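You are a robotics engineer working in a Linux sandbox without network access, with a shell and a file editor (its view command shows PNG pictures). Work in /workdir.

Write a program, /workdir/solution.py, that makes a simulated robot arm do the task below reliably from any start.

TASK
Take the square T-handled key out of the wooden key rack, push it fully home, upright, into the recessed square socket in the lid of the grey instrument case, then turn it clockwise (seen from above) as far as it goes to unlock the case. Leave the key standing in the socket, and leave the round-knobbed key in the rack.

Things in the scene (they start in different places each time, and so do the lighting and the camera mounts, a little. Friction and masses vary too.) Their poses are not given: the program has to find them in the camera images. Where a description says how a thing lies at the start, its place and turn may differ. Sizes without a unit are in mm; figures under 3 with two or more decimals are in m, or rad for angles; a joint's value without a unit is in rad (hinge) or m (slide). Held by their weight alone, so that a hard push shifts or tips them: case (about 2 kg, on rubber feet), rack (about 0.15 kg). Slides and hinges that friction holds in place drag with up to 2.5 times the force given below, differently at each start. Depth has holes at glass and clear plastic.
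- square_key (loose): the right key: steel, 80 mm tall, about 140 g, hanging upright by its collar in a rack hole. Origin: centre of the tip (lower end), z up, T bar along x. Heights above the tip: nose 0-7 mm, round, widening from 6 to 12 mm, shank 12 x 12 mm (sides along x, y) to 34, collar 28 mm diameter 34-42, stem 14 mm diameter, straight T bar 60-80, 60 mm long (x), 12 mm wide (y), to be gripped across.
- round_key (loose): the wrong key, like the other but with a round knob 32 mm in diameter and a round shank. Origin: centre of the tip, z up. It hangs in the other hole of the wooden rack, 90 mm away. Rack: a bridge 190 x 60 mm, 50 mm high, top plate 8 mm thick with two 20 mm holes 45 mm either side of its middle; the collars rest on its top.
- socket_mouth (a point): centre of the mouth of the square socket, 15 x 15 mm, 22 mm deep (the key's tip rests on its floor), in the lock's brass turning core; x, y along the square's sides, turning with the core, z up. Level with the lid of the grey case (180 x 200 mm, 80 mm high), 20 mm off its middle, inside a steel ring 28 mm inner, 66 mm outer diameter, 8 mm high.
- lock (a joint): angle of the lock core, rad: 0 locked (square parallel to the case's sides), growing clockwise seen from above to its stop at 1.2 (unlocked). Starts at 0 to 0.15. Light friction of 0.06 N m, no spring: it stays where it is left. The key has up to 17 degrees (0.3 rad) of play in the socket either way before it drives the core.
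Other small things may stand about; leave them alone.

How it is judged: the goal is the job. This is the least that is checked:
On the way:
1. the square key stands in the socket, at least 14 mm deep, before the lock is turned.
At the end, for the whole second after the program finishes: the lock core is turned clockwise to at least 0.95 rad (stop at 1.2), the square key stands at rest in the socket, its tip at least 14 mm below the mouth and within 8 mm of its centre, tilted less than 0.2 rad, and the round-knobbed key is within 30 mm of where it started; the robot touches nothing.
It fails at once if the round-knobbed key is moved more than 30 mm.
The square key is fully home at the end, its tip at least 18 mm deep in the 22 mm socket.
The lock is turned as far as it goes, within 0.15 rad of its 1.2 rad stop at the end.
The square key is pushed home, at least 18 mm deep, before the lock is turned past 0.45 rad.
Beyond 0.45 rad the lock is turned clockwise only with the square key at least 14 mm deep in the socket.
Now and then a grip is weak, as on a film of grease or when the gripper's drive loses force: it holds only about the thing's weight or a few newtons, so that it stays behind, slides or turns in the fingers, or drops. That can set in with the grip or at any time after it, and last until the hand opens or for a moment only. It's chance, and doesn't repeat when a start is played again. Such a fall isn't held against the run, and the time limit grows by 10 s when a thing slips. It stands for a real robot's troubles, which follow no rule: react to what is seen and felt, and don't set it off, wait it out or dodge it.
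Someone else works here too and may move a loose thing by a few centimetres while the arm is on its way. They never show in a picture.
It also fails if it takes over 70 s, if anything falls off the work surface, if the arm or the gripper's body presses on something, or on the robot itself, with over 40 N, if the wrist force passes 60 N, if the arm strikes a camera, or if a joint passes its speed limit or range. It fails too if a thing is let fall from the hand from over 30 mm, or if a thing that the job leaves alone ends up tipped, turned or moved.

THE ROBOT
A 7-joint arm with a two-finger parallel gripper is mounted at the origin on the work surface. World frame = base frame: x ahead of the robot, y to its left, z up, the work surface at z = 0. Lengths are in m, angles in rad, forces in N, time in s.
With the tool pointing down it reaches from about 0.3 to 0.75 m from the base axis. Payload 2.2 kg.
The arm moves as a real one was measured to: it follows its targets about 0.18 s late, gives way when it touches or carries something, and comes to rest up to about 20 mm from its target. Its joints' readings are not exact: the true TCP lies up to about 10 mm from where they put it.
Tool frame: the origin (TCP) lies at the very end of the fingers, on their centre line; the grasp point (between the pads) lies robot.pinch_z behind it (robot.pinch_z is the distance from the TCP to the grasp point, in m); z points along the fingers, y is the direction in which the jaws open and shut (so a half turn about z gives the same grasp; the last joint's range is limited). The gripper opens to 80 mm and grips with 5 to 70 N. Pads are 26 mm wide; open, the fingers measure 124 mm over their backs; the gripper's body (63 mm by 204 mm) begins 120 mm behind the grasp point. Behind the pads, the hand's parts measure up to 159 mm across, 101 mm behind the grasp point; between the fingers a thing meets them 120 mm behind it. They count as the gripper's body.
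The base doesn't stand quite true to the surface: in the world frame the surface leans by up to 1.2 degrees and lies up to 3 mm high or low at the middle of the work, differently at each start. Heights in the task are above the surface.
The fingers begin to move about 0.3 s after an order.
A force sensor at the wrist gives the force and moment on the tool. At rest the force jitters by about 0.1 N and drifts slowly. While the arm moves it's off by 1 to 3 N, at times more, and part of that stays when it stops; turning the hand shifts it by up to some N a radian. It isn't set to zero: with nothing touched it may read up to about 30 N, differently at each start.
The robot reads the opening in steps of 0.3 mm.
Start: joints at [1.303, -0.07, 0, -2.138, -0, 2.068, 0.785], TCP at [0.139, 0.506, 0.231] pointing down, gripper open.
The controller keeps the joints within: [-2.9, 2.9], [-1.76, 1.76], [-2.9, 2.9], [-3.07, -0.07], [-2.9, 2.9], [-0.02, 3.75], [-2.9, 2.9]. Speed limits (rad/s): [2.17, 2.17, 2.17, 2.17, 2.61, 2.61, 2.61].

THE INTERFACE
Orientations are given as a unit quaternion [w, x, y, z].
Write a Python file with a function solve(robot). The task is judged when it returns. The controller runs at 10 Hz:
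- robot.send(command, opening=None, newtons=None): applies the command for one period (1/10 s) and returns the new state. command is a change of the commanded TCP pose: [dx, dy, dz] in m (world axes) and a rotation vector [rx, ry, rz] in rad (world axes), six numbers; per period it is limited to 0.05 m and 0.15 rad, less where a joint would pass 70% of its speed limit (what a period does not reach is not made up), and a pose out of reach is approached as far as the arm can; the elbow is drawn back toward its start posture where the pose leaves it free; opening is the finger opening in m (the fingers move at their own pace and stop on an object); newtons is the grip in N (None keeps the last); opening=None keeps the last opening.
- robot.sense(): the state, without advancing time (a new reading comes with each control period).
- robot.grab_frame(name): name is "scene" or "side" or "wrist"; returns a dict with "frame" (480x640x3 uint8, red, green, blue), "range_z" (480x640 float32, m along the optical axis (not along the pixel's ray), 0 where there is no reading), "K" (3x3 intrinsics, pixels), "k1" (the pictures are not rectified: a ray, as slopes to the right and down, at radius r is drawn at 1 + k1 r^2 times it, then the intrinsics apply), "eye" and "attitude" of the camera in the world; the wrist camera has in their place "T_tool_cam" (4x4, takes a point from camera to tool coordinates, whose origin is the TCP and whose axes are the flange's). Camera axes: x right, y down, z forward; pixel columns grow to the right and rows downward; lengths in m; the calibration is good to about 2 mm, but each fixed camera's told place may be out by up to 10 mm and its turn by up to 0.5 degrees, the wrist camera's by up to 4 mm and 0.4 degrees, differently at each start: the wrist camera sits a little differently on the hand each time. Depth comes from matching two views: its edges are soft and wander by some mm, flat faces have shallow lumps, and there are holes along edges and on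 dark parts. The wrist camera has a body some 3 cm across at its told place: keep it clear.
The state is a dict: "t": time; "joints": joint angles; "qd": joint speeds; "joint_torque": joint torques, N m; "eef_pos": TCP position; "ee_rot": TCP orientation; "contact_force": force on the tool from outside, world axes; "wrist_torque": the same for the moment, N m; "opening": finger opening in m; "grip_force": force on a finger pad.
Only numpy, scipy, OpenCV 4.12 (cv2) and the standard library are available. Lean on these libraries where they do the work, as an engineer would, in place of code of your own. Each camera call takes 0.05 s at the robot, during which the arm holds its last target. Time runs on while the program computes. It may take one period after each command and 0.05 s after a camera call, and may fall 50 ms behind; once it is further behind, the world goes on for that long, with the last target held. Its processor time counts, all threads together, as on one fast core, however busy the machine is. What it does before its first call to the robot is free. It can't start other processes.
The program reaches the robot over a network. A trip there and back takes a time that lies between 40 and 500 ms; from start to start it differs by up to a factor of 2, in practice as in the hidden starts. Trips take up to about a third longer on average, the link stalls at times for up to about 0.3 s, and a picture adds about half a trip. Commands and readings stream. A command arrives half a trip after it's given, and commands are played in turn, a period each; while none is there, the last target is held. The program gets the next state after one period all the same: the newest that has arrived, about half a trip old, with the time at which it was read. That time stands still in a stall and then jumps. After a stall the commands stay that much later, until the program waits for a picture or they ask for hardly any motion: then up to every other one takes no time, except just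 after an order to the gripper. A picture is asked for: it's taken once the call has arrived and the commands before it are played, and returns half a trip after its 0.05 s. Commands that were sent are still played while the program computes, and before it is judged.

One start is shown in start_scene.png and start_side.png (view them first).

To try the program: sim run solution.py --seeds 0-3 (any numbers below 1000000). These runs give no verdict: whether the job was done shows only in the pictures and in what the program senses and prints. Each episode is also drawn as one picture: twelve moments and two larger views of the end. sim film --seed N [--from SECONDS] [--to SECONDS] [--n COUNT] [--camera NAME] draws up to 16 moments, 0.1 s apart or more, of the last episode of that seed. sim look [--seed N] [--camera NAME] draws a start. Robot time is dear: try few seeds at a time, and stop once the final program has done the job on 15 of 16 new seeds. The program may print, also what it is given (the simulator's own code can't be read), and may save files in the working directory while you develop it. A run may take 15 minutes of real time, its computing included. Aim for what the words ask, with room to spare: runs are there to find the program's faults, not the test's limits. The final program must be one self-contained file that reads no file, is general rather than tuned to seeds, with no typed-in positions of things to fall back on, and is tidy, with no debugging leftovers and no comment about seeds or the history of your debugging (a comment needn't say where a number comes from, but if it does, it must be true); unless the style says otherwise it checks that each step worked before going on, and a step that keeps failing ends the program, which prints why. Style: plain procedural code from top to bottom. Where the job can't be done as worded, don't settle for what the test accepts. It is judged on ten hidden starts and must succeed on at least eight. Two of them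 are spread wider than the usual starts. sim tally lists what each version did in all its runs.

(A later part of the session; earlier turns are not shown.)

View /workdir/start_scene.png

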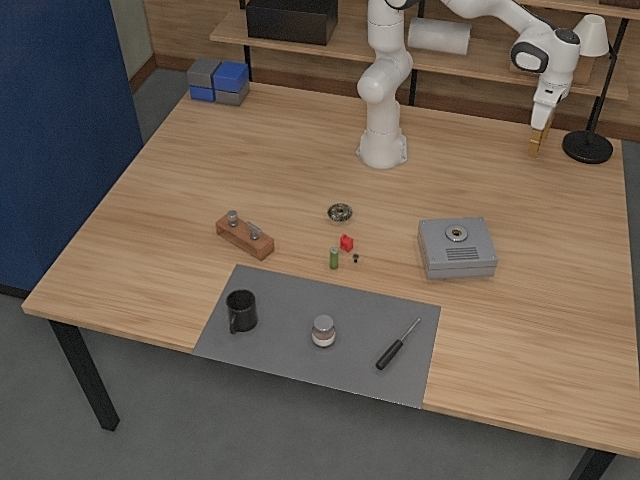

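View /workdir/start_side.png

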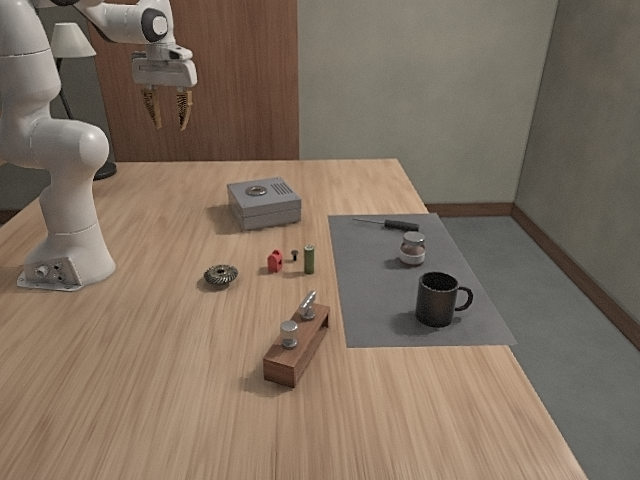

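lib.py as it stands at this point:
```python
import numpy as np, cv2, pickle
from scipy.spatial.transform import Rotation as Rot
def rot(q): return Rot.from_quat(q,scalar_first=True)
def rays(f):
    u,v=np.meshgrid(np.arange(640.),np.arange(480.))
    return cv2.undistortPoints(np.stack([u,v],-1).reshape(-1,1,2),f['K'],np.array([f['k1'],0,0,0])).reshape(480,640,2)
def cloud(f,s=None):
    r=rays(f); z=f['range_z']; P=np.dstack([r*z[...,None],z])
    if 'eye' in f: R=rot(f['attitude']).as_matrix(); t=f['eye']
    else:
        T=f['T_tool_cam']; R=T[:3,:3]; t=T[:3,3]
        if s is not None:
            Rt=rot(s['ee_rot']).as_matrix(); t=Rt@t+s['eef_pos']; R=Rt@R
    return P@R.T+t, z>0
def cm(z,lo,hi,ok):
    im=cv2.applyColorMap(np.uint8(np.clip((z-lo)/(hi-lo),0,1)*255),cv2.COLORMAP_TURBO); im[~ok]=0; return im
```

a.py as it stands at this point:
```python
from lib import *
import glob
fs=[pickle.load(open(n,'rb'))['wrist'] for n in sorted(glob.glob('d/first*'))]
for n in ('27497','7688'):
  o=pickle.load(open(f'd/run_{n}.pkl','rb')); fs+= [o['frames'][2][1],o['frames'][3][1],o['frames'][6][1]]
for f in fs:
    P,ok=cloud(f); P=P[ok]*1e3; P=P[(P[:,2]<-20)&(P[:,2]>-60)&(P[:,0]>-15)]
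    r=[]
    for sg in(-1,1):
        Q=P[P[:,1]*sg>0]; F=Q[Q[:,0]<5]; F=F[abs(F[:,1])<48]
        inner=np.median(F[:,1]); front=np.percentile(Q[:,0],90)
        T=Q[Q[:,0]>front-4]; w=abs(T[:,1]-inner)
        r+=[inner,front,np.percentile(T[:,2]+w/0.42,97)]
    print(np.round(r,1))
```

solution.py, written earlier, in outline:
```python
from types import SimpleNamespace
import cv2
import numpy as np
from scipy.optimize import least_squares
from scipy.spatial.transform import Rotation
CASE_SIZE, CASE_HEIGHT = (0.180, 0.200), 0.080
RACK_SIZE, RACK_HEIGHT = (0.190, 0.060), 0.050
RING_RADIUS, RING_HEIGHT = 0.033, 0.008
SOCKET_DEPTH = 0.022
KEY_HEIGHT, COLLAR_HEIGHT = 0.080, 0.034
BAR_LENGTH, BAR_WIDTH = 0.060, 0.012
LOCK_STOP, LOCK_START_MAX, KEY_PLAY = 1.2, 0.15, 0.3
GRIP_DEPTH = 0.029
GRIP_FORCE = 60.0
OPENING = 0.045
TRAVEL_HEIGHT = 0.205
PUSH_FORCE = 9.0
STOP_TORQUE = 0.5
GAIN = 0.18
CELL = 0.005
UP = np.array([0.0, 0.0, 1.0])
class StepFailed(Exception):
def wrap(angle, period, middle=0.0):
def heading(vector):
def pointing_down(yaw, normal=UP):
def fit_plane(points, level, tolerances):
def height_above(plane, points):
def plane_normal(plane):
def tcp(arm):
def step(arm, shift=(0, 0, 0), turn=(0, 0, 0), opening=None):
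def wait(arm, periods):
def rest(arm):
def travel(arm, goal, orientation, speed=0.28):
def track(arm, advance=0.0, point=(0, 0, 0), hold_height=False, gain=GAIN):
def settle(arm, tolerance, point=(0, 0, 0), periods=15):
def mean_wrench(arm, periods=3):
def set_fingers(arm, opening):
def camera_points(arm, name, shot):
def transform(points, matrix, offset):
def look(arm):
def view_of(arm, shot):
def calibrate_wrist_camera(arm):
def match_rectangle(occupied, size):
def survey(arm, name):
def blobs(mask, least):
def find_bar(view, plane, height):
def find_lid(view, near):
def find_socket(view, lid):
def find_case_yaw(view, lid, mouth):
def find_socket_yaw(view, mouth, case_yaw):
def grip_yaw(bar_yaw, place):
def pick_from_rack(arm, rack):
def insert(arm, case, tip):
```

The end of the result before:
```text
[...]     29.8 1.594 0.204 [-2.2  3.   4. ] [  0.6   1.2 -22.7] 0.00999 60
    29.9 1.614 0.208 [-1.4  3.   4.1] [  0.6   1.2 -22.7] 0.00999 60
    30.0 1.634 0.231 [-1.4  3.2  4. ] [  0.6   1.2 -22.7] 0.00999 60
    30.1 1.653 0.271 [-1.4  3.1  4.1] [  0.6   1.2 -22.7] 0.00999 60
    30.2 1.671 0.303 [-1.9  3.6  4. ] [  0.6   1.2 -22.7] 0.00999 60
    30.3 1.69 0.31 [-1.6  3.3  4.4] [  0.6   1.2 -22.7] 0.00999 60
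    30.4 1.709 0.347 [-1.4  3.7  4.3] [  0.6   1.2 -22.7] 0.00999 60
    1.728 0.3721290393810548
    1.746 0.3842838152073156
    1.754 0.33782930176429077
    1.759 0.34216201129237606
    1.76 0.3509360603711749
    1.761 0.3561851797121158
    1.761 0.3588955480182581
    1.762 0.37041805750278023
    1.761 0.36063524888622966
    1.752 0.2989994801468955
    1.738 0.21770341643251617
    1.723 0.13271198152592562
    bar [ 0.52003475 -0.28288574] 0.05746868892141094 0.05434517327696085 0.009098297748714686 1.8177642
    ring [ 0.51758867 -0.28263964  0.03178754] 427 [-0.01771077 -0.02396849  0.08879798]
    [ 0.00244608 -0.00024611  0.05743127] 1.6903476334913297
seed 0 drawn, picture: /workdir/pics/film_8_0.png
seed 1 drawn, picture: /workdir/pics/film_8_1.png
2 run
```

```bash
cd /workdir; cat > show.py <<'E'
from lib import *
import sys
o=pickle.load(open(f'd/run_{sys.argv[1]}.pkl','rb')); a=[]
for k,(nm,f,s,i) in enumerate(o['frames']):
    if len(sys.argv)>2 and str(k) not in sys.argv[2].split(','): continue
    P,ok=cloud(f,s); im=f['frame'][...,::-1].copy(); cv2.putText(im,f"{k} t={s['t']:.1f}",(5,25),0,.8,(0,255,0),2)
    a.append(np.vstack([im,cm(P[...,2],0.0,.22,ok)]) if len(sys.argv)>2 else im)
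while len(a)%3: a.append(a[0]*0)
cv2.imwrite('m.png',np.vstack([np.hstack(a[i:i+3]) for i in range(0,len(a),3)]))
E
python3 show.py 27497; cp m.png m2.png; python3 show.py 7688
```

View /workdir/m.png

View /workdir/m2.png

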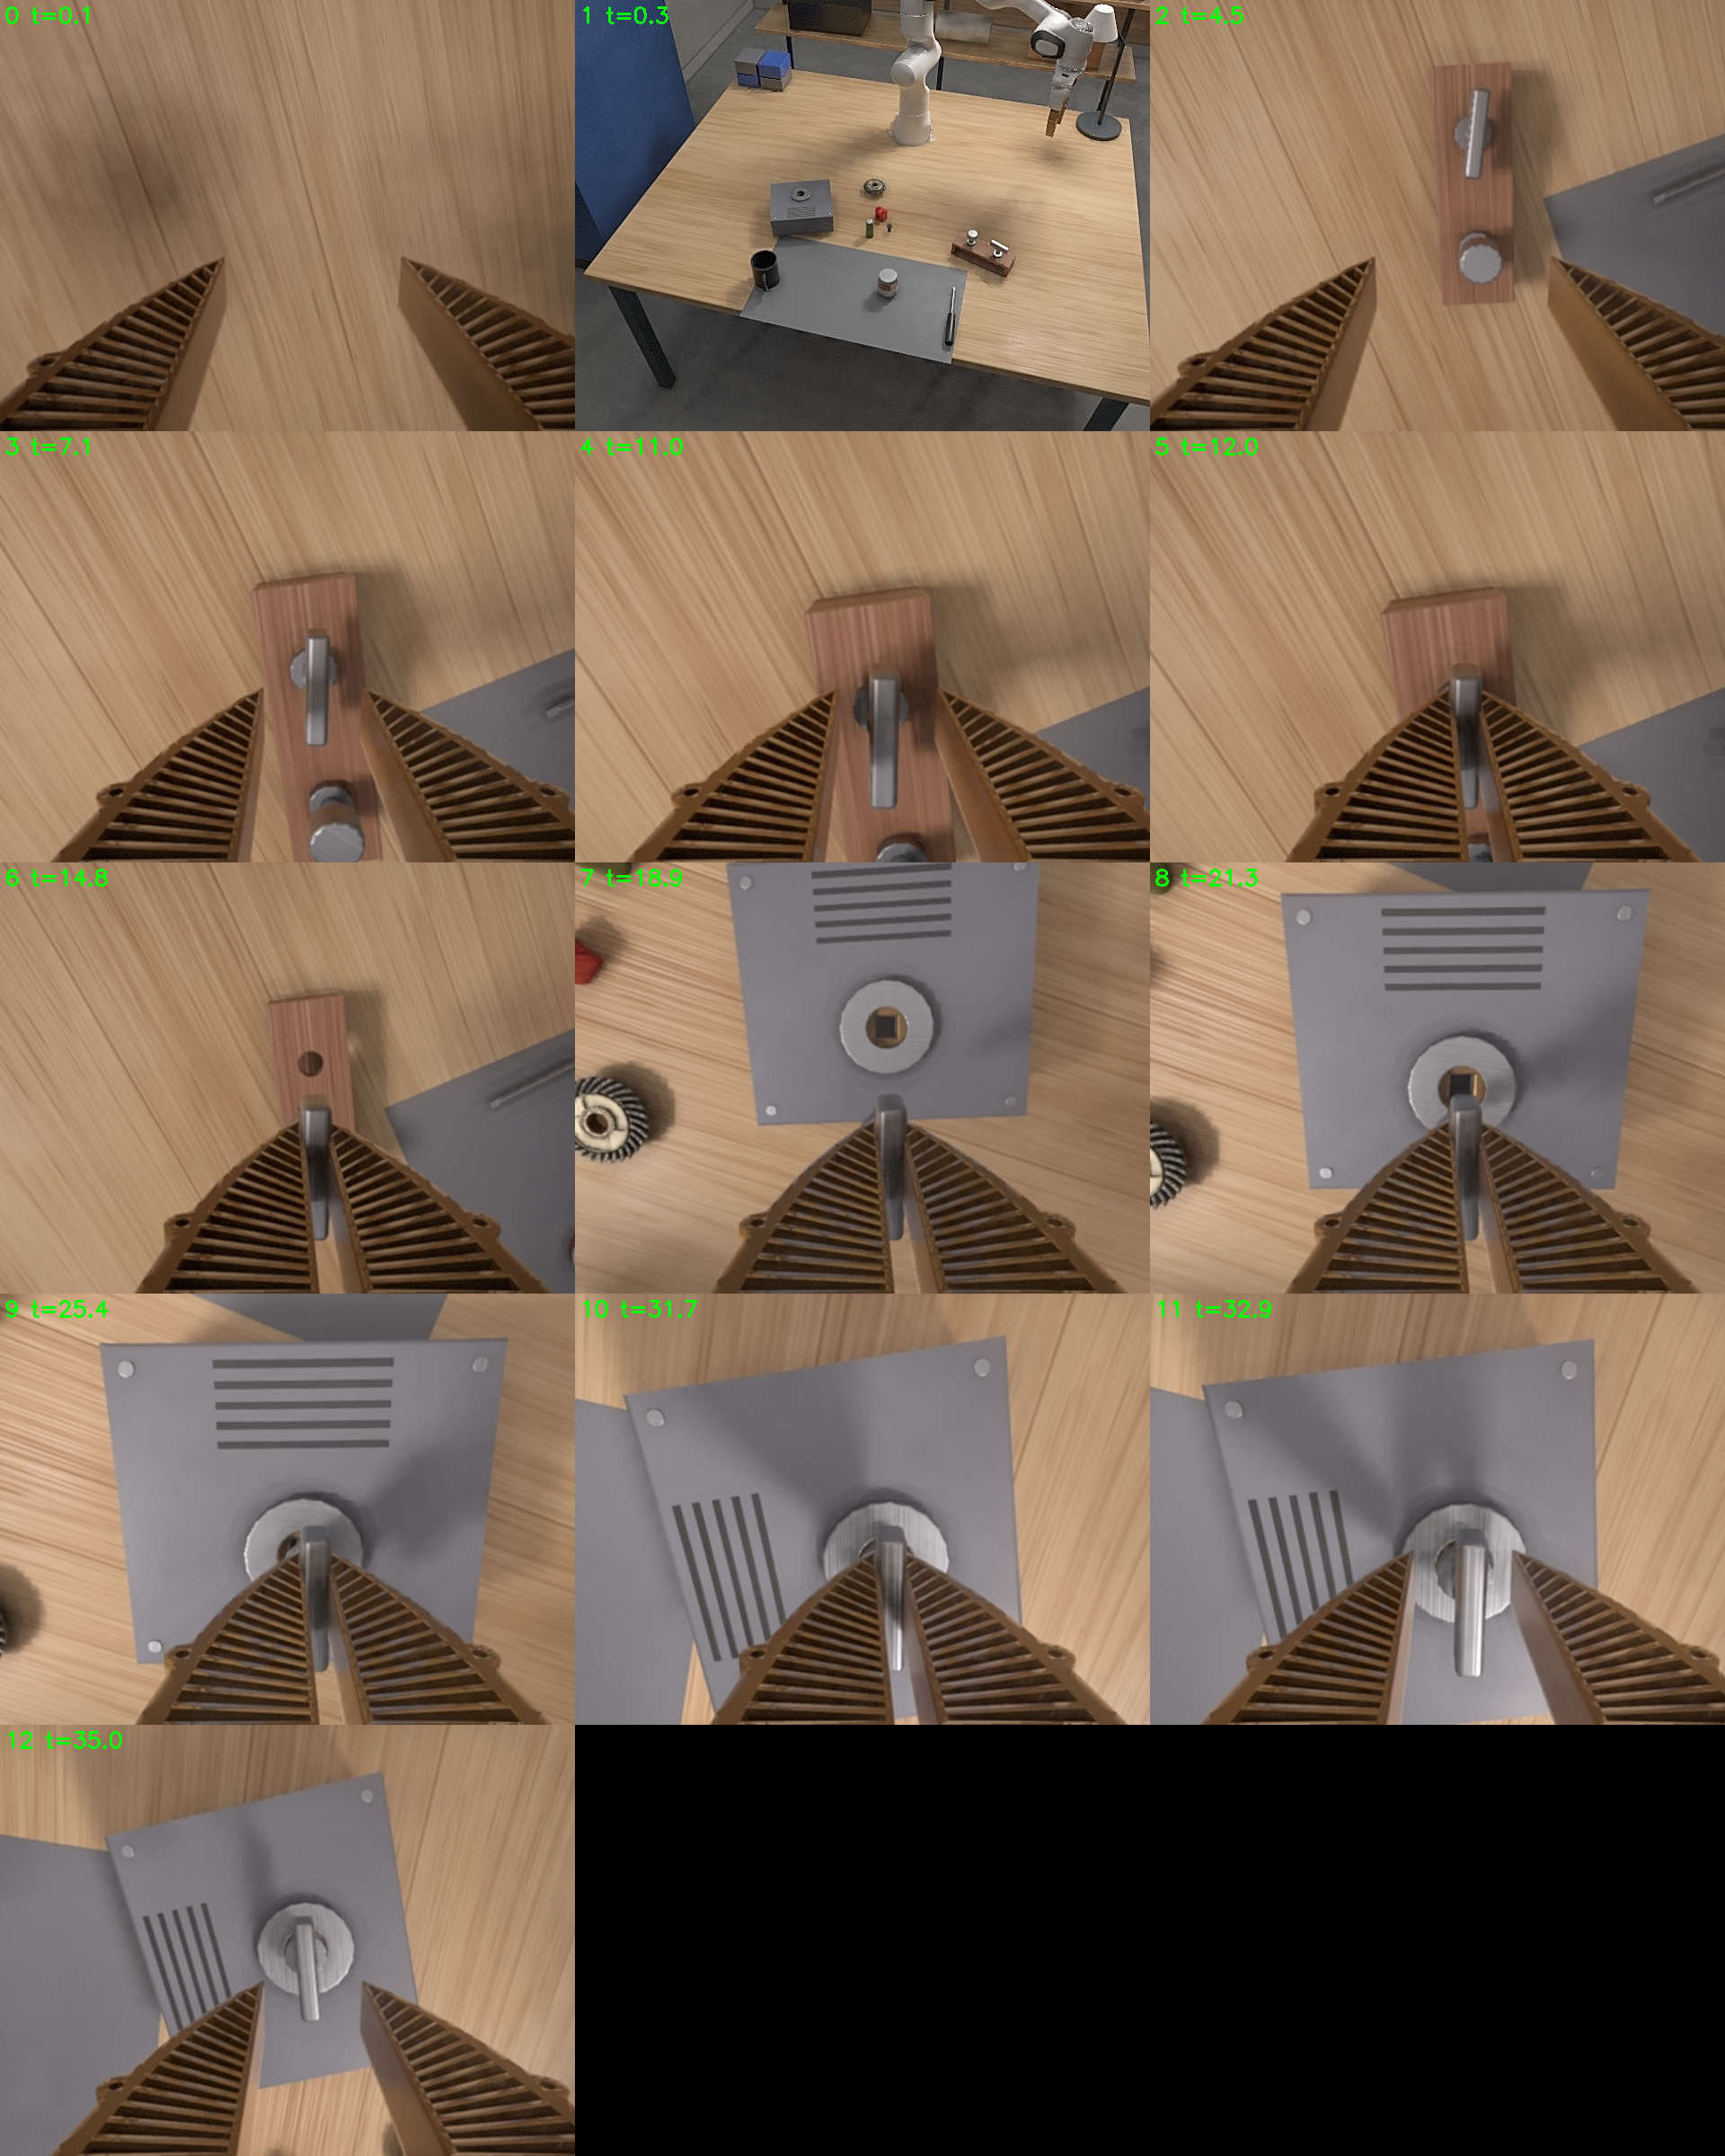

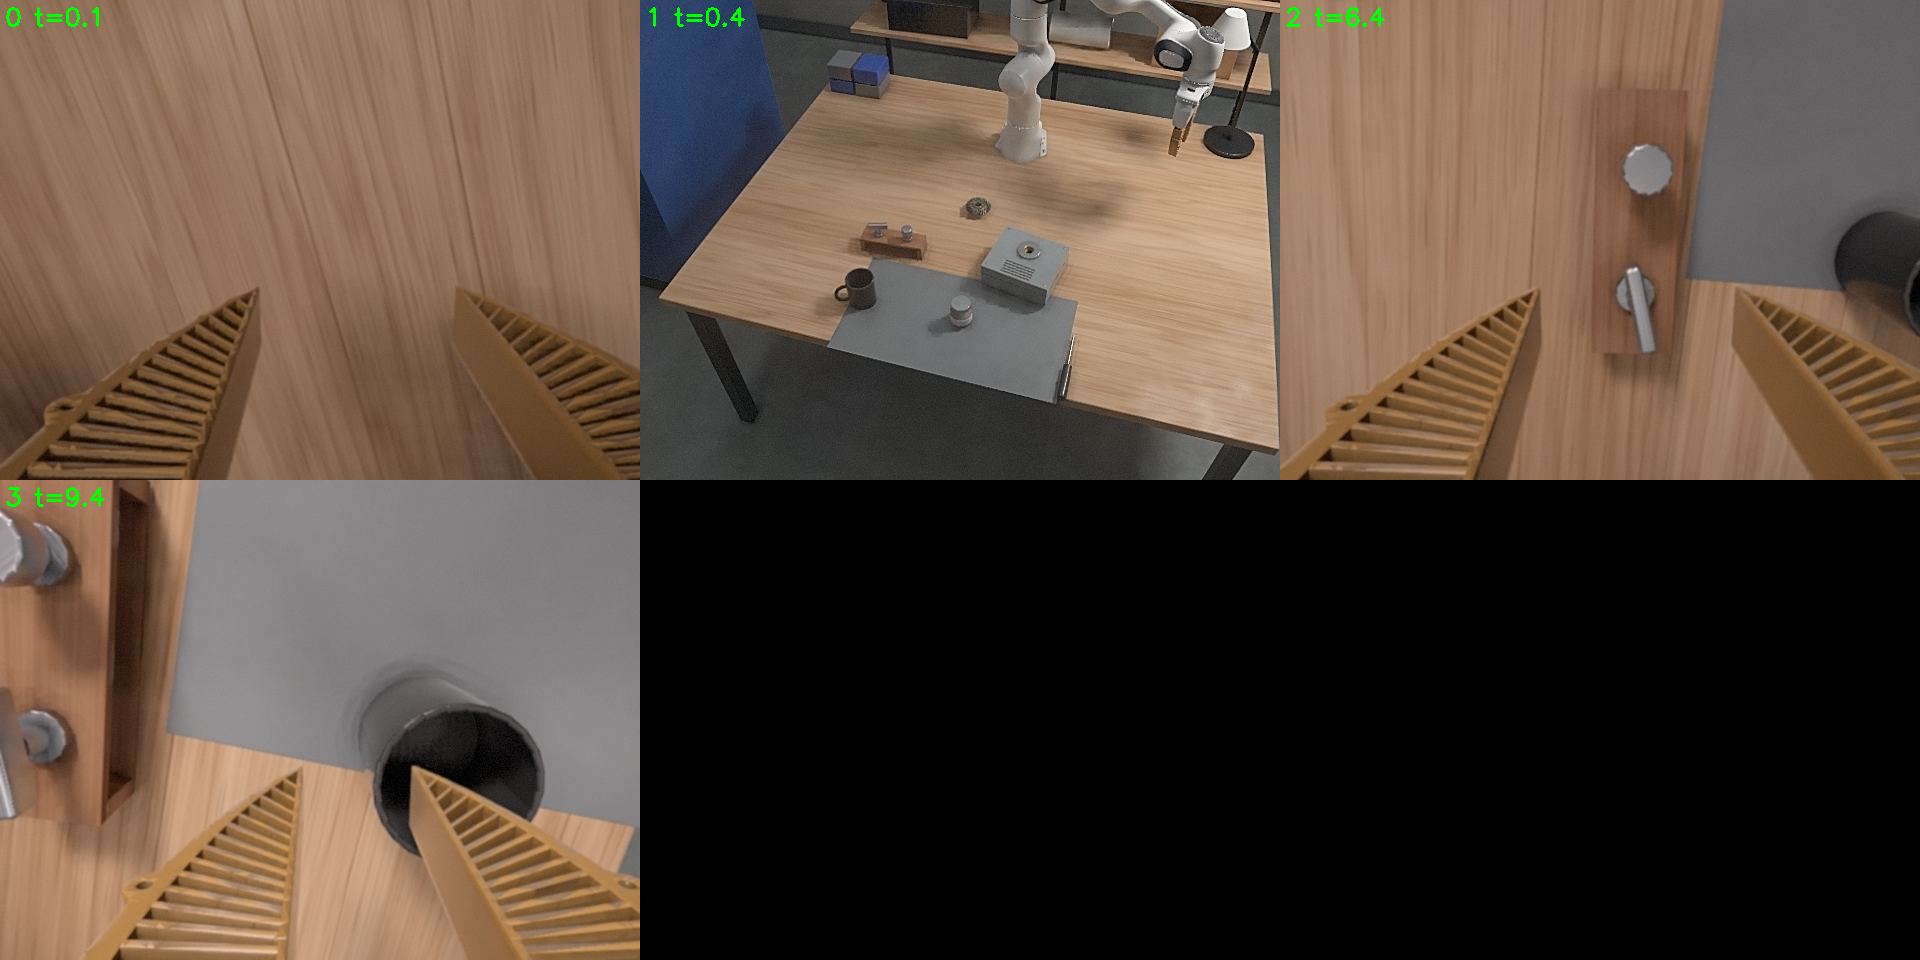

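```bash
cd /workdir; cat > kin.py <<'E'
from lib import *
A=[0,0,0,.0825,-.0825,0,.088]; D=[.333,0,.316,0,.384,0,0]; AL=np.array([0,-1,1,1,-1,1,1])*np.pi/2
def fk(q,L=0.107+0.2):
    T=np.eye(4); zs=[];os=[]
    for a,d,al,t in zip(A,D,AL,q):
        ca,sa,c,s=np.cos(al),np.sin(al),np.cos(t),np.sin(t)
        T=T@np.array([[c,-s,0,a],[s*ca,c*ca,-sa,-d*sa],[s*sa,c*sa,ca,d*ca],[0,0,0,1]]); zs.append(T[:3,2]);os.append(T[:3,3])
    p=T[:3,3]+T[:3,2]*L; R=T[:3,:3]@Rot.from_euler('z',-np.pi/4).as_matrix()
    J=np.array([np.r_[np.cross(z,p-o),z] for z,o in zip(zs,os)]).T
    return p,R,J
E
cat > a.py <<'E'
from kin import *
np.set_printoptions(precision=1,suppress=True,linewidth=200)
o=pickle.load(open('d/run_7688.pkl','rb')); log=o['log']
s=log[0][3]; p,R,J=fk(s['joints'],0); L=(s['eef_pos']-p)@R[:,2]; print('L',L)
for k in (50,150,250): s=log[k][3]; p,R,J=fk(s['joints'],L); print((p-s['eef_pos'])*1e3,(Rot.from_matrix(R)*rot(s['ee_rot']).inv()).as_rotvec()*1e3)
q0=np.array([1.303,-0.07,0,-2.138,0,2.068,0.785]); print(fk(q0,L)[0]*1e3)
q=log[0][3]['joints'].copy(); cp,cR,_=fk(q,L); cR=Rot.from_matrix(cR); Q=[];M=[]
for c,_,_,s in log:
    cp=cp+c[:3]; cR=Rot.from_rotvec(c[3:])*cR
    for it in range(4):
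        p,R,J=fk(q,L); e=np.r_[cp-p,(cR*Rot.from_matrix(R).inv()).as_rotvec()]; Ji=np.linalg.pinv(J)
        q=q+Ji@e+(np.eye(7)-Ji@J)@(q0-q)*0.1
    Q.append(q); M.append(s['joints'])
Q=np.array(Q);M=np.array(M)
im=np.full((7*220,1800,3),255,np.uint8)
for j in range(7):
    y0=110+220*j; cv2.line(im,(0,y0),(1800,y0),(200,200,200))
    for v,col in(((Q[:-3,j]-M[3:,j])*3000,(0,0,255)),(np.clip(np.diff(M[2:,j])*20000,-100,100),(255,0,0))):
        cv2.polylines(im,[np.int32(np.c_[np.arange(len(v))*5.8,y0-np.clip(v,-105,105)])],False,col)
cv2.imwrite('m.png',im)
print(M[::20,2]*1e3); print(Q[::20,2]*1e3)
import solution as S
arm=S.SimpleNamespace(rays={},camera_error=np.array([0,-.0029,0]))
for k in (7,8,9,10,11,12):
    _,f,s,_=o['frames'][k]; arm.state=s; v=S.view_of(arm,f); lid=S.find_lid(v,np.array([.517,-.283])); m=S.find_socket(v,lid); print(k,S.find_case_yaw(v,lid,m),m*1e3)
E
python3 a.py
```

View /workdir/m.png

```text
L 0.31229999999999986
[ 0. -0.  0.] [0.  0.  0.4]
[-0. -0.  0.] [0.  0.  0.4]
[-0. -0.  0.] [0.  0.  0.4]
[138.9 506.3 231.1]
[  -0.  -255.4 -110.8  -58.5  -45.5  -37.1  -34.  -137.2 -294.3 -131.4  -72.2  -50.1  -50.4 -104.8 -104.9  -57.2  -45.8]
[  -0.  -250.5 -175.6 -150.2 -138.6 -143.  -172.5 -445.8 -853.7 -692.2 -656.9 -619.7 -672.1 -770.2 -813.3 -795.6 -894.7]
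ring [ 0.5 -0.3  0. ] 448 [-0.  -0.   0.1]
7 0.3665191429188092 [ 515.2 -284.5   85.5]
ring [ 0.5 -0.3  0. ] 404 [-0.  -0.   0.1]
8 0.3752457891787809 [ 516.8 -282.7   86.1]
ring [ 0.5 -0.3  0. ] 342 [-0.  -0.   0.1]
9 0.3752457891787809 [ 517.3 -281.8   86. ]
ring [ 0.5 -0.3  0. ] 353 [-0.  -0.   0.1]
10 0.3839724354387525 [ 518.4 -280.2   86.1]
ring [ 0.5 -0.3  0. ] 433 [-0.  -0.   0.1]
11 0.3752457891787809 [ 518.1 -279.9   86.2]
ring [ 0.5 -0.3  0. ] 427 [-0.  -0.   0.1]
12 0.3665191429188092 [ 517.6 -282.6   86.4]
```

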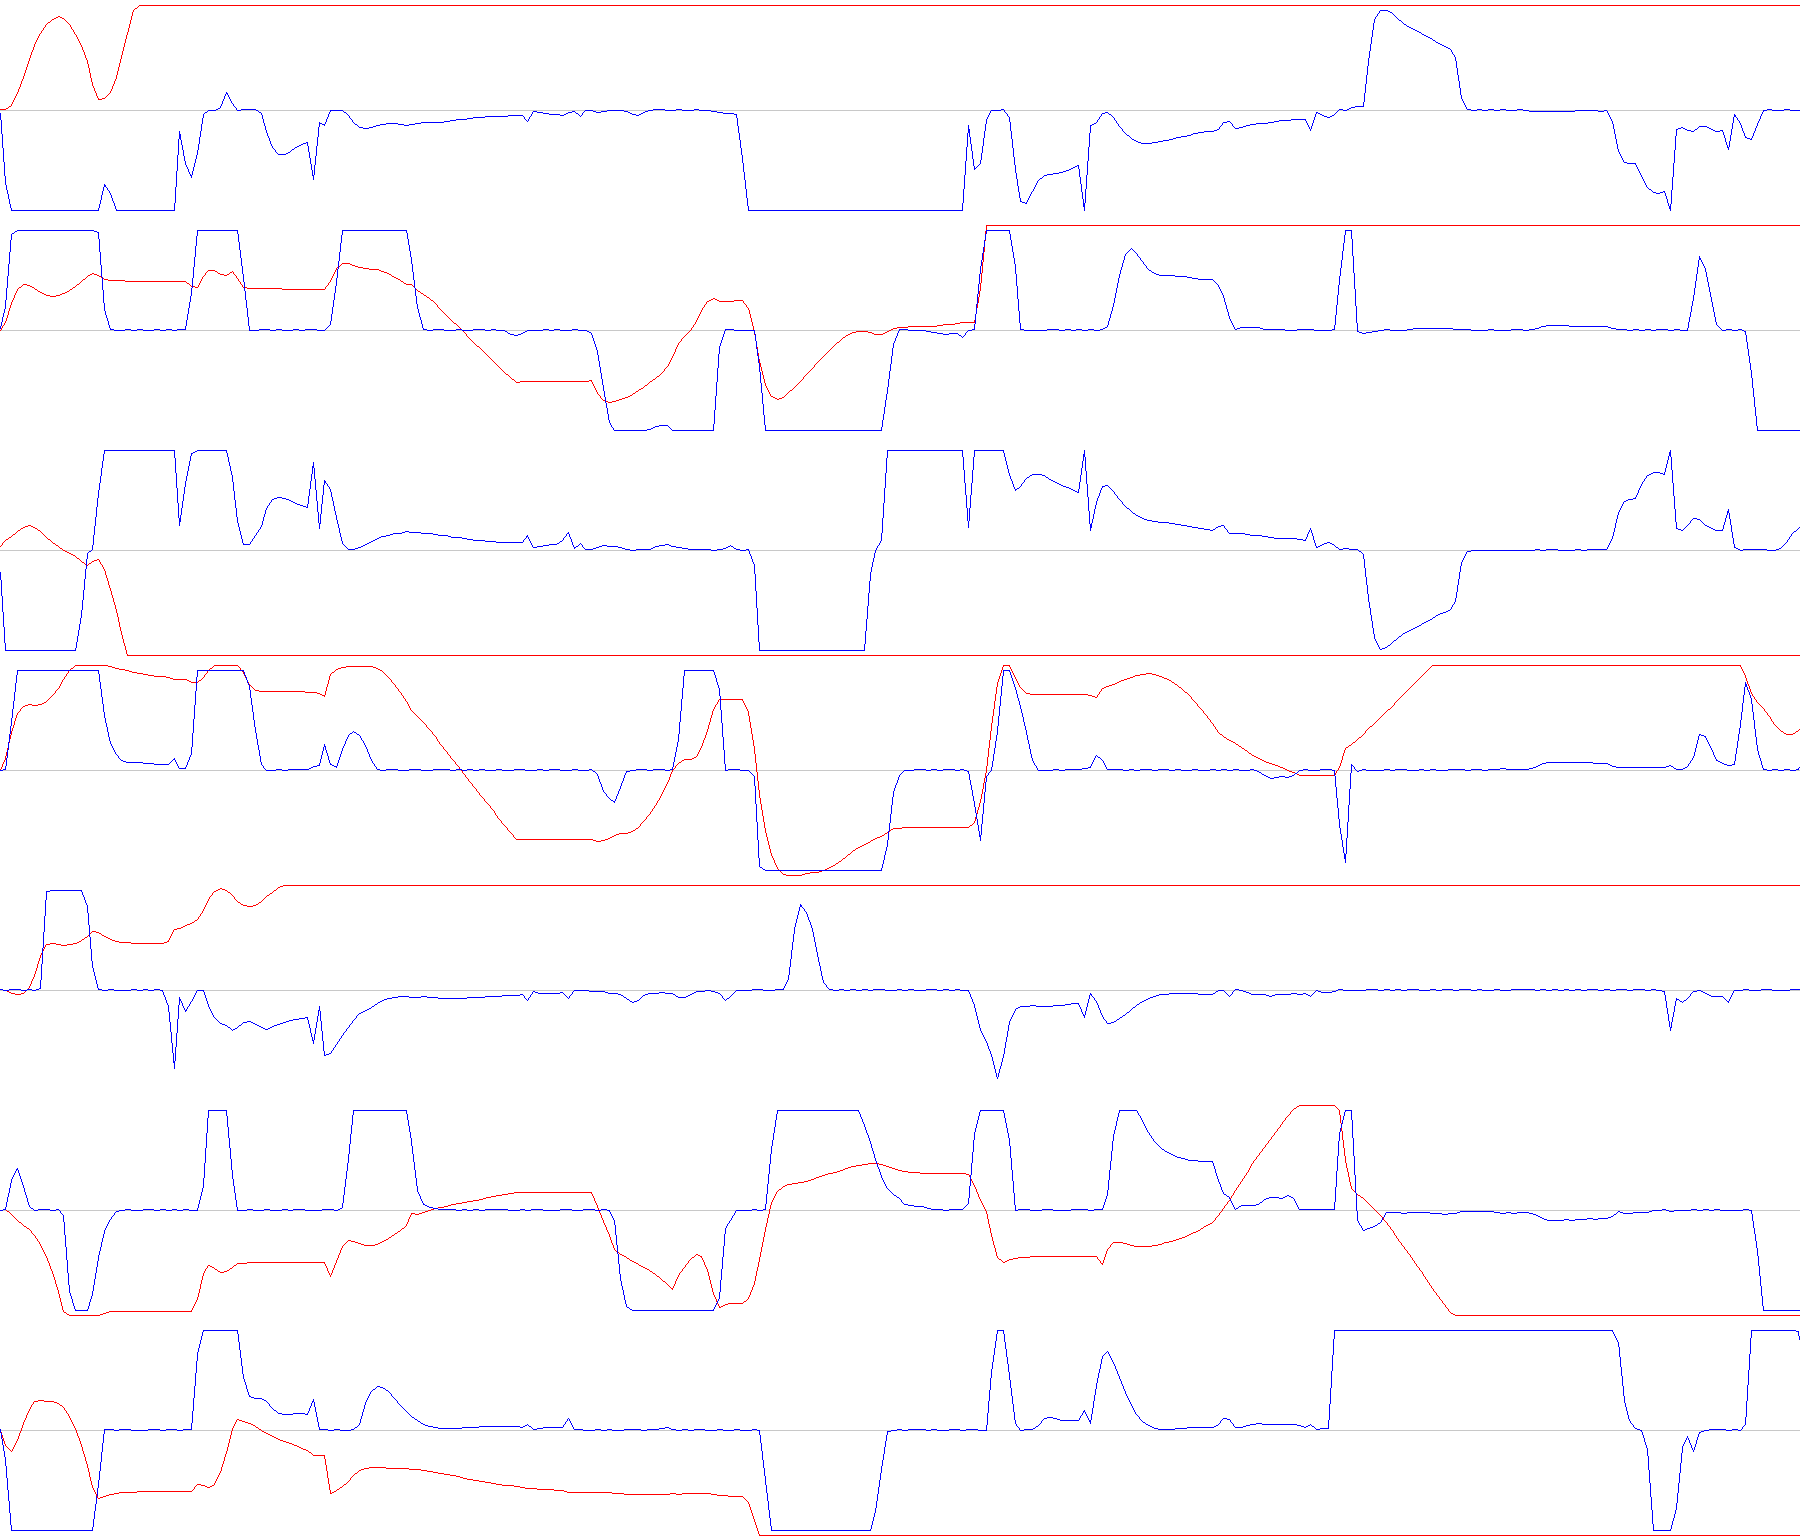

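```bash
cd /workdir; cat > fit.py <<'E'
from kin import *
from scipy.optimize import least_squares
np.set_printoptions(precision=2,suppress=True,linewidth=200)
L=.3123
def prep(name):
    log=pickle.load(open(name,'rb'))['log']
    q=log[0][3]['joints'].copy(); cp,cR,_=fk(q,L); cR=Rot.from_matrix(cR); C=[]
    for c,_,_,s in log:
        cp=cp+c[:3]; cR=Rot.from_rotvec(c[3:])*cR; C.append((cp,cR))
    out=[]
    for k in range(6,len(log)-1):
        s=log[k][3]; q=s['joints']; p,R,J=fk(q,L); v=(log[k+1][3]['joints']-log[k-1][3]['joints'])/(log[k+1][3]['t']-log[k-1][3]['t']+1e-9)
        cp,cR=C[k-2]
        e=np.r_[cp-p,(cR*Rot.from_matrix(R).inv()).as_rotvec()]
        if np.abs(v).max()>0.15: continue
        idx=[0,1,3,4,5,6]; dq=np.zeros(7); dq[idx]=np.linalg.solve(J[:,idx],e)
        out.append((k,J,e,dq,v,q))
    return out
import shutil
D=prep('d/run_7688.pkl'); D=[d for d in D if d[0]<205 or d[0]>290]
for d in D[::2]: print(d[0],'e',d[2]*1e3,'dq246',d[3][[1,3,5]]*1e3,'v',d[4][[1,3,5]]*100)
E
python3 fit.py
```

```text
19 e [ 1.56  5.29  3.58  4.49 18.6  17.44] dq246 [ 22.32  44.83 -37.53] v [ 7.82 10.58 -3.31]
21 e [-0.14  4.15  3.49  3.02 17.49 14.69] dq246 [ 15.81  35.34 -34.03] v [ 0.51  2.01 -0.77]
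23 e [ 1.82 -0.35  3.32 -1.92 15.1   8.26] dq246 [ 14.63  33.24 -33.2 ] v [-0.    0.61 -0.03]
25 e [ 1.87 -0.84  3.6  -6.21 12.37  8.61] dq246 [ 13.58  32.39 -32.93] v [-0.    0.37  0.  ]
27 e [  1.96  -1.36   3.82 -10.24   9.85   8.82] dq246 [ 12.67  31.63 -32.69] v [ 0.    0.36 -0.  ]
29 e [  2.36  -2.39   3.98 -14.02   7.55   8.05] dq246 [ 11.88  30.94 -32.48] v [ 0.    0.31 -0.  ]
31 e [  2.69  -3.25   4.13 -17.49   5.43   7.49] dq246 [ 11.2   30.36 -32.29] v [-0.    0.27  0.  ]
33 e [  2.64  -3.49   4.32 -19.2    4.14   4.66] dq246 [ 10.23  29.45 -31.96] v [-0.    0.16 -0.  ]
35 e [  2.74  -3.7    4.39 -19.26   3.97   3.44] dq246 [ 10.01  29.28 -31.9 ] v [0.93 0.44 0.  ]
44 e [  8.9    2.32   7.41 -10.12 -17.86 -17.72] dq246 [ 11.88  37.3  -15.36] v [ 8.66 10.92 -0.  ]
46 e [  5.49   0.29   4.46 -11.98  -9.82 -16.1 ] dq246 [  9.59  27.28 -15.56] v [-0.    3.08  0.  ]
48 e [  4.93  -0.59   3.47 -11.34  -6.91 -16.27] dq246 [  9.6   25.12 -15.62] v [0.   0.15 0.  ]
50 e [  5.16  -0.83   3.59 -10.58  -6.75 -16.52] dq246 [  9.42  25.11 -15.58] v [ 0.  0. -0.]
52 e [  5.07  -0.59   3.72 -10.44  -6.97 -16.41] dq246 [  9.22  25.09 -15.51] v [-0.  0. -0.]
54 e [  5.07  -0.49   3.84 -10.37  -7.19 -16.36] dq246 [  9.05  25.06 -15.45] v [-0.    0.01  0.  ]
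56 e [  5.11  -0.54   3.9  -10.3   -7.29 -16.39] dq246 [  8.91  24.98 -15.41] v [ 0.    0.06 -0.  ]
58 e [  5.1   -0.72   3.84 -10.38  -7.17 -16.99] dq246 [  8.74  24.59 -15.36] v [-0.    0.75 -0.  ]
60 e [  6.26   0.28   0.93 -11.06  -6.35  -6.1 ] dq246 [ 18.12  32.53 -15.04] v [1.34 0.19 0.  ]
62 e [  8.97   1.2   -1.36  -8.3  -11.94 -10.39] dq246 [24.08 35.   -5.48] v [5.91 1.38 1.35]
64 e [  9.62   1.8   -0.63  -6.37 -14.56 -14.26] dq246 [23.2  35.04 -3.26] v [7.39 1.82 5.53]
66 e [  9.35   2.06  -0.1   -5.66 -15.1  -16.62] dq246 [21.57 33.74 -2.83] v [6.42 0.84 6.86]
68 e [  8.92   2.03  -0.21  -5.2  -14.86 -16.97] dq246 [20.4  31.63 -1.88] v [5.58 0.01 7.  ]
70 e [  8.19   1.65  -0.55  -5.   -14.27 -16.77] dq246 [18.43 27.58 -0.2 ] v [5.44 0.   6.5 ]
72 e [  7.25   1.12  -1.01  -4.89 -13.68 -16.37] dq246 [15.81 22.12  2.22] v [ 5.17 -0.    5.79]
74 e [  6.33   0.67   0.9   -4.58 -13.46 -15.95] dq246 [ 9.89 17.28  1.13] v [2.32 0.   2.2 ]
76 e [  5.56   0.19   1.61  -4.7  -13.2  -15.64] dq246 [ 6.16 12.91  1.5 ] v [-0.   -0.    0.21]
78 e [  4.7   -0.36   2.08  -4.85 -12.88 -15.45] dq246 [2.47 7.95 2.43] v [0.   0.   0.06]
80 e [  3.85  -0.87   2.68  -4.96 -12.67 -15.35] dq246 [-1.42  2.98  3.26] v [-0. -0.  0.]
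82 e [  3.    -1.39   3.29  -5.06 -12.43 -15.29] dq246 [-5.33 -1.98  4.07] v [ 0.  0. -0.]
84 e [  2.14  -1.9    3.91  -5.16 -12.18 -15.26] dq246 [-9.23 -6.94  4.86] v [-0. -0.  0.]
86 e [  1.29  -2.42   4.53  -5.25 -11.94 -15.23] dq246 [-13.15 -11.9    5.66] v [-0.  0. -0.]
88 e [  0.44  -2.94   5.15  -5.33 -11.71 -15.18] dq246 [-17.06 -16.86   6.45] v [0. 0. 0.]
90 e [ -0.42  -3.45   5.76  -5.42 -11.44 -15.13] dq246 [-20.95 -21.82   7.24] v [-0.12 -0.   -0.  ]
92 e [ -0.95  -3.79   5.71  -5.75 -10.92 -15.1 ] dq246 [-22.41 -24.28   7.64] v [-0.24  0.    0.  ]
94 e [ -0.99  -3.83   5.56  -5.91 -10.77 -15.1 ] dq246 [-22.18 -24.27   7.63] v [-0.01 -0.   -0.  ]
96 e [ -0.99  -3.83   5.56  -5.92 -10.77 -15.11] dq246 [-22.19 -24.28   7.63] v [ 0. -0.  0.]
98 e [ -0.98  -3.83   5.57  -5.9  -10.78 -15.11] dq246 [-22.2  -24.27   7.63] v [-0.  0. -0.]
100 e [ -0.91  -3.93   5.57  -6.07 -10.9  -15.13] dq246 [-22.2  -24.26   7.63] v [-0.02 -0.03  0.  ]
102 e [ -0.67  -4.28   5.59  -6.22 -11.04 -15.27] dq246 [-22.2  -24.23   7.62] v [ 0.  0. -0.]
104 e [ -0.67  -4.28   5.57  -6.43 -11.13 -15.19] dq246 [-22.17 -24.23   7.62] v [-0.1  0.   0. ]
106 e [ -1.67  -5.    10.82  -7.41 -10.01 -15.21] dq246 [-31.82 -26.03  -1.69] v [-1.98 -0.64  0.  ]
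108 e [ -3.04  -6.23  12.61 -10.77  -5.6  -15.56] dq246 [-34.91 -24.99 -11.35] v [-5.09 -1.54 -0.26]
110 e [ -4.28  -7.29  12.1  -14.35  -0.8  -15.87] dq246 [-33.73 -22.77 -18.37] v [-5.63 -0.49 -4.11]
112 e [ -5.27  -7.61  11.12 -16.44   2.82 -16.1 ] dq246 [-31.59 -20.62 -22.58] v [-5.52 -0.   -5.83]
114 e [ -5.26  -7.23  10.72 -17.29   4.07 -16.05] dq246 [-28.56 -16.13 -25.56] v [-5.11 -0.   -7.43]
116 e [ -4.33  -6.58  11.06 -17.26   3.47 -16.26] dq246 [-25.23  -9.69 -28.15] v [-4.8   0.   -7.19]
118 e [ -2.98  -5.77  11.48 -17.12   2.54 -16.51] dq246 [-20.82  -1.36 -31.23] v [-5.15  0.   -6.63]
126 e [  0.85  -4.32   8.31 -18.     0.78 -15.73] dq246 [  1.84  26.45 -35.33] v [ -3.48   7.72 -10.15]
128 e [  0.76  -4.02   6.25 -17.25   0.72 -15.73] dq246 [  2.86  22.66 -30.09] v [ 0.01  0.   -0.42]
130 e [  0.77  -3.73   6.3  -16.78   0.39 -15.62] dq246 [  2.86  22.66 -29.55] v [-0. -0. -0.]
132 e [  1.95 -10.7    6.3  -16.42   0.39 -18.86] dq246 [ -7.84   5.59 -22.74] v [-0.   -0.16  0.  ]
155 e [ -2.11   0.57   5.29  -8.58 -16.84  17.7 ] dq246 [-28.81 -25.14  17.18] v [-4.63 -5.64  1.39]
157 e [ -1.11   0.03   5.62 -10.79 -15.41  18.3 ] dq246 [-25.41 -20.19  15.21] v [-0.36 -0.72  0.69]
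159 e [ -2.42  -2.01   6.04 -12.39 -14.53  14.38] dq246 [-25.87 -19.89  14.35] v [ 0.   -0.02  0.25]
161 e [ -2.52  -2.06   6.3  -13.93 -13.76  14.59] dq246 [-26.24 -19.88  13.96] v [-0.    0.    0.16]
163 e [ -2.58  -2.1    6.49 -15.38 -13.04  14.82] dq246 [-26.48 -19.87  13.71] v [-0.1   0.    0.07]
165 e [ -2.79  -2.43   6.52 -16.73 -12.23  14.48] dq246 [-26.42 -19.86  13.64] v [-0.2 -0.   0. ]
167 e [ -2.97  -2.7    6.5  -17.98 -11.43  14.23] dq246 [-26.26 -19.84  13.62] v [-0.17 -0.    0.  ]
169 e [ -3.2   -3.06   6.47 -19.96 -10.16  14.01] dq246 [-26.05 -19.81  13.58] v [-0.08 -0.02  0.08]
171 e [ -1.5   -3.53   3.46 -20.53  -6.64  12.31] dq246 [-15.7  -14.26  15.39] v [ 1.53 -2.6   7.07]
177 e [  6.72 -10.61   8.34 -25.02  -3.42 -15.64] dq246 [ 9.22 32.42 -8.84] v [8.4  5.46 1.73]
179 e [  4.71  -8.37   7.05 -22.49  -0.28 -15.11] dq246 [ 6.09 25.32 -8.83] v [-0.    2.53  0.  ]
181 e [  4.21  -7.01   6.11 -21.54   1.68 -14.57] dq246 [ 5.97 23.   -8.82] v [-0.    0.25 -0.  ]
183 e [  4.13  -7.22   6.21 -21.71   1.57 -15.26] dq246 [ 5.79 23.   -8.85] v [-0. -0.  0.]
185 e [  4.09  -7.35   6.3  -21.78   1.44 -15.43] dq246 [ 5.63 23.   -8.9 ] v [-0.  0. -0.]
187 e [  4.13  -7.32   6.37 -21.85   1.33 -15.43] dq246 [ 5.49 23.01 -8.93] v [ 0.  0. -0.]
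189 e [  4.15  -7.32   6.44 -21.9    1.25 -15.43] dq246 [ 5.37 23.01 -8.96] v [0.   0.02 0.  ]
191 e [  4.03  -7.4    6.43 -21.96   1.36 -15.35] dq246 [ 5.24 22.85 -9.01] v [-0.    0.41 -0.  ]
193 e [  5.9   -7.34   5.05 -22.91   0.1  -15.22] dq246 [10.35 25.77 -5.44] v [0.08 0.23 0.4 ]
195 e [  7.16  -8.81   2.46 -23.96  -1.9  -15.35] dq246 [16.9  27.18  1.8 ] v [1.99 0.   4.55]
197 e [  7.39  -9.11   2.3  -23.63  -1.99 -15.37] dq246 [18.11 28.52  1.5 ] v [ 3.93 -0.    5.99]
199 e [  7.55  -9.12   3.01 -23.4   -2.36 -15.31] dq246 [17.37 29.55 -0.09] v [ 3.63 -0.    4.87]
201 e [  7.5   -8.99   3.12 -23.12  -2.4  -15.2 ] dq246 [16.95 29.4  -0.46] v [ 2.93 -0.    3.64]
203 e [  7.22  -8.76   2.86 -22.85  -2.34 -15.09] dq246 [16.35 27.98  0.19] v [2.72 0.   3.01]
291 e [ 5.64 -7.02 -2.1   1.66  4.89 10.52] dq246 [ 28.72  37.34 -13.07] v [-0.    0.07 -0.02]
293 e [ 5.62 -7.03 -2.1   2.04  5.19 24.91] dq246 [ 28.54  37.04 -12.77] v [-0.    0.09 -0.02]
295 e [ 5.42 -7.36 -1.46  1.34  4.47 22.59] dq246 [ 26.9   36.31 -12.8 ] v [ 2.61  1.18 -0.  ]
297 e [ 4.9  -7.85  1.07 -0.37  1.63 21.28] dq246 [ 20.12  32.98 -12.95] v [ 2.29  1.38 -0.  ]
299 e [ 4.59 -7.62  1.51 -0.5   1.37 20.94] dq246 [ 18.26  31.43 -13.  ] v [0.15 0.41 0.  ]
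301 e [ 4.39 -7.42  1.3  -0.4   1.87 20.5 ] dq246 [ 18.22  30.91 -13.03] v [-0.    0.13 -0.  ]
303 e [ 3.25 -6.2   5.23 -0.05 -0.12  2.59] dq246 [  7.63  26.37 -18.21] v [-0.04  3.32  0.  ]
305 e [ -0.35  -2.17  10.5    3.39   0.65 -24.21] dq246 [-10.97  14.78 -28.63] v [-4.19  2.28 -1.04]
309 e [ -2.75   1.41  10.04   9.58   1.49 -29.57] dq246 [-16.84   5.92 -29.42] v [-10.91  -0.   -10.49]
311 e [ -2.49   2.46   9.43  11.7    0.9  -27.05] dq246 [-15.93   5.69 -28.62] v [ -9.96   0.   -10.53]
313 e [ -1.63   2.36   9.8   13.15   0.18 -24.81] dq246 [-13.68   9.95 -30.5 ] v [ -9.29   0.26 -10.29]
315 e [ -0.52   1.83  10.16  14.35  -0.54 -23.44] dq246 [-10.15  15.79 -32.59] v [ -7.5    3.41 -11.4 ]
317 e [ -0.03   1.57  10.03  15.65  -1.07 -22.71] dq246 [ -7.66  18.77 -33.09] v [ -5.3    6.21 -11.57]
319 e [ -0.34   1.43   7.21  16.72  -0.08 -22.28] dq246 [ -3.64  16.81 -28.42] v [-1.98  2.16 -3.4 ]
```

```bash
cd /workdir; cat > a.py <<'E'
from lib import *
import solution as S
o=pickle.load(open('d/run_7688.pkl','rb'))
arm=S.SimpleNamespace(rays={},camera_error=np.array([0,-.0029,0])); ims=[]
for k in (3,4,5,6,7,8,9,10,11):
    _,f,s,_=o['frames'][k]; arm.state=s; v=S.view_of(arm,f); P=v.tool.reshape(-1,3)*1e3; P=P[abs(P[:,1])<3.]
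    im=np.zeros((500,600,3),np.uint8)
    for p in P:
        a=int(300+p[0]*6); b=int(300+p[2]*6)
        if 0<=a<600 and 0<=b<500: im[b,a]=255
    for x in(-30,0,30): cv2.line(im,(300+6*x,0),(300+6*x,500),(0,120,0))
    cv2.line(im,(0,120),(600,120),(0,120,0)); ims.append(im)
cv2.imwrite('m.png',np.vstack([np.hstack(ims[i:i+3]) for i in (0,3,6)]))
E
python3 a.py
```

View /workdir/m.png

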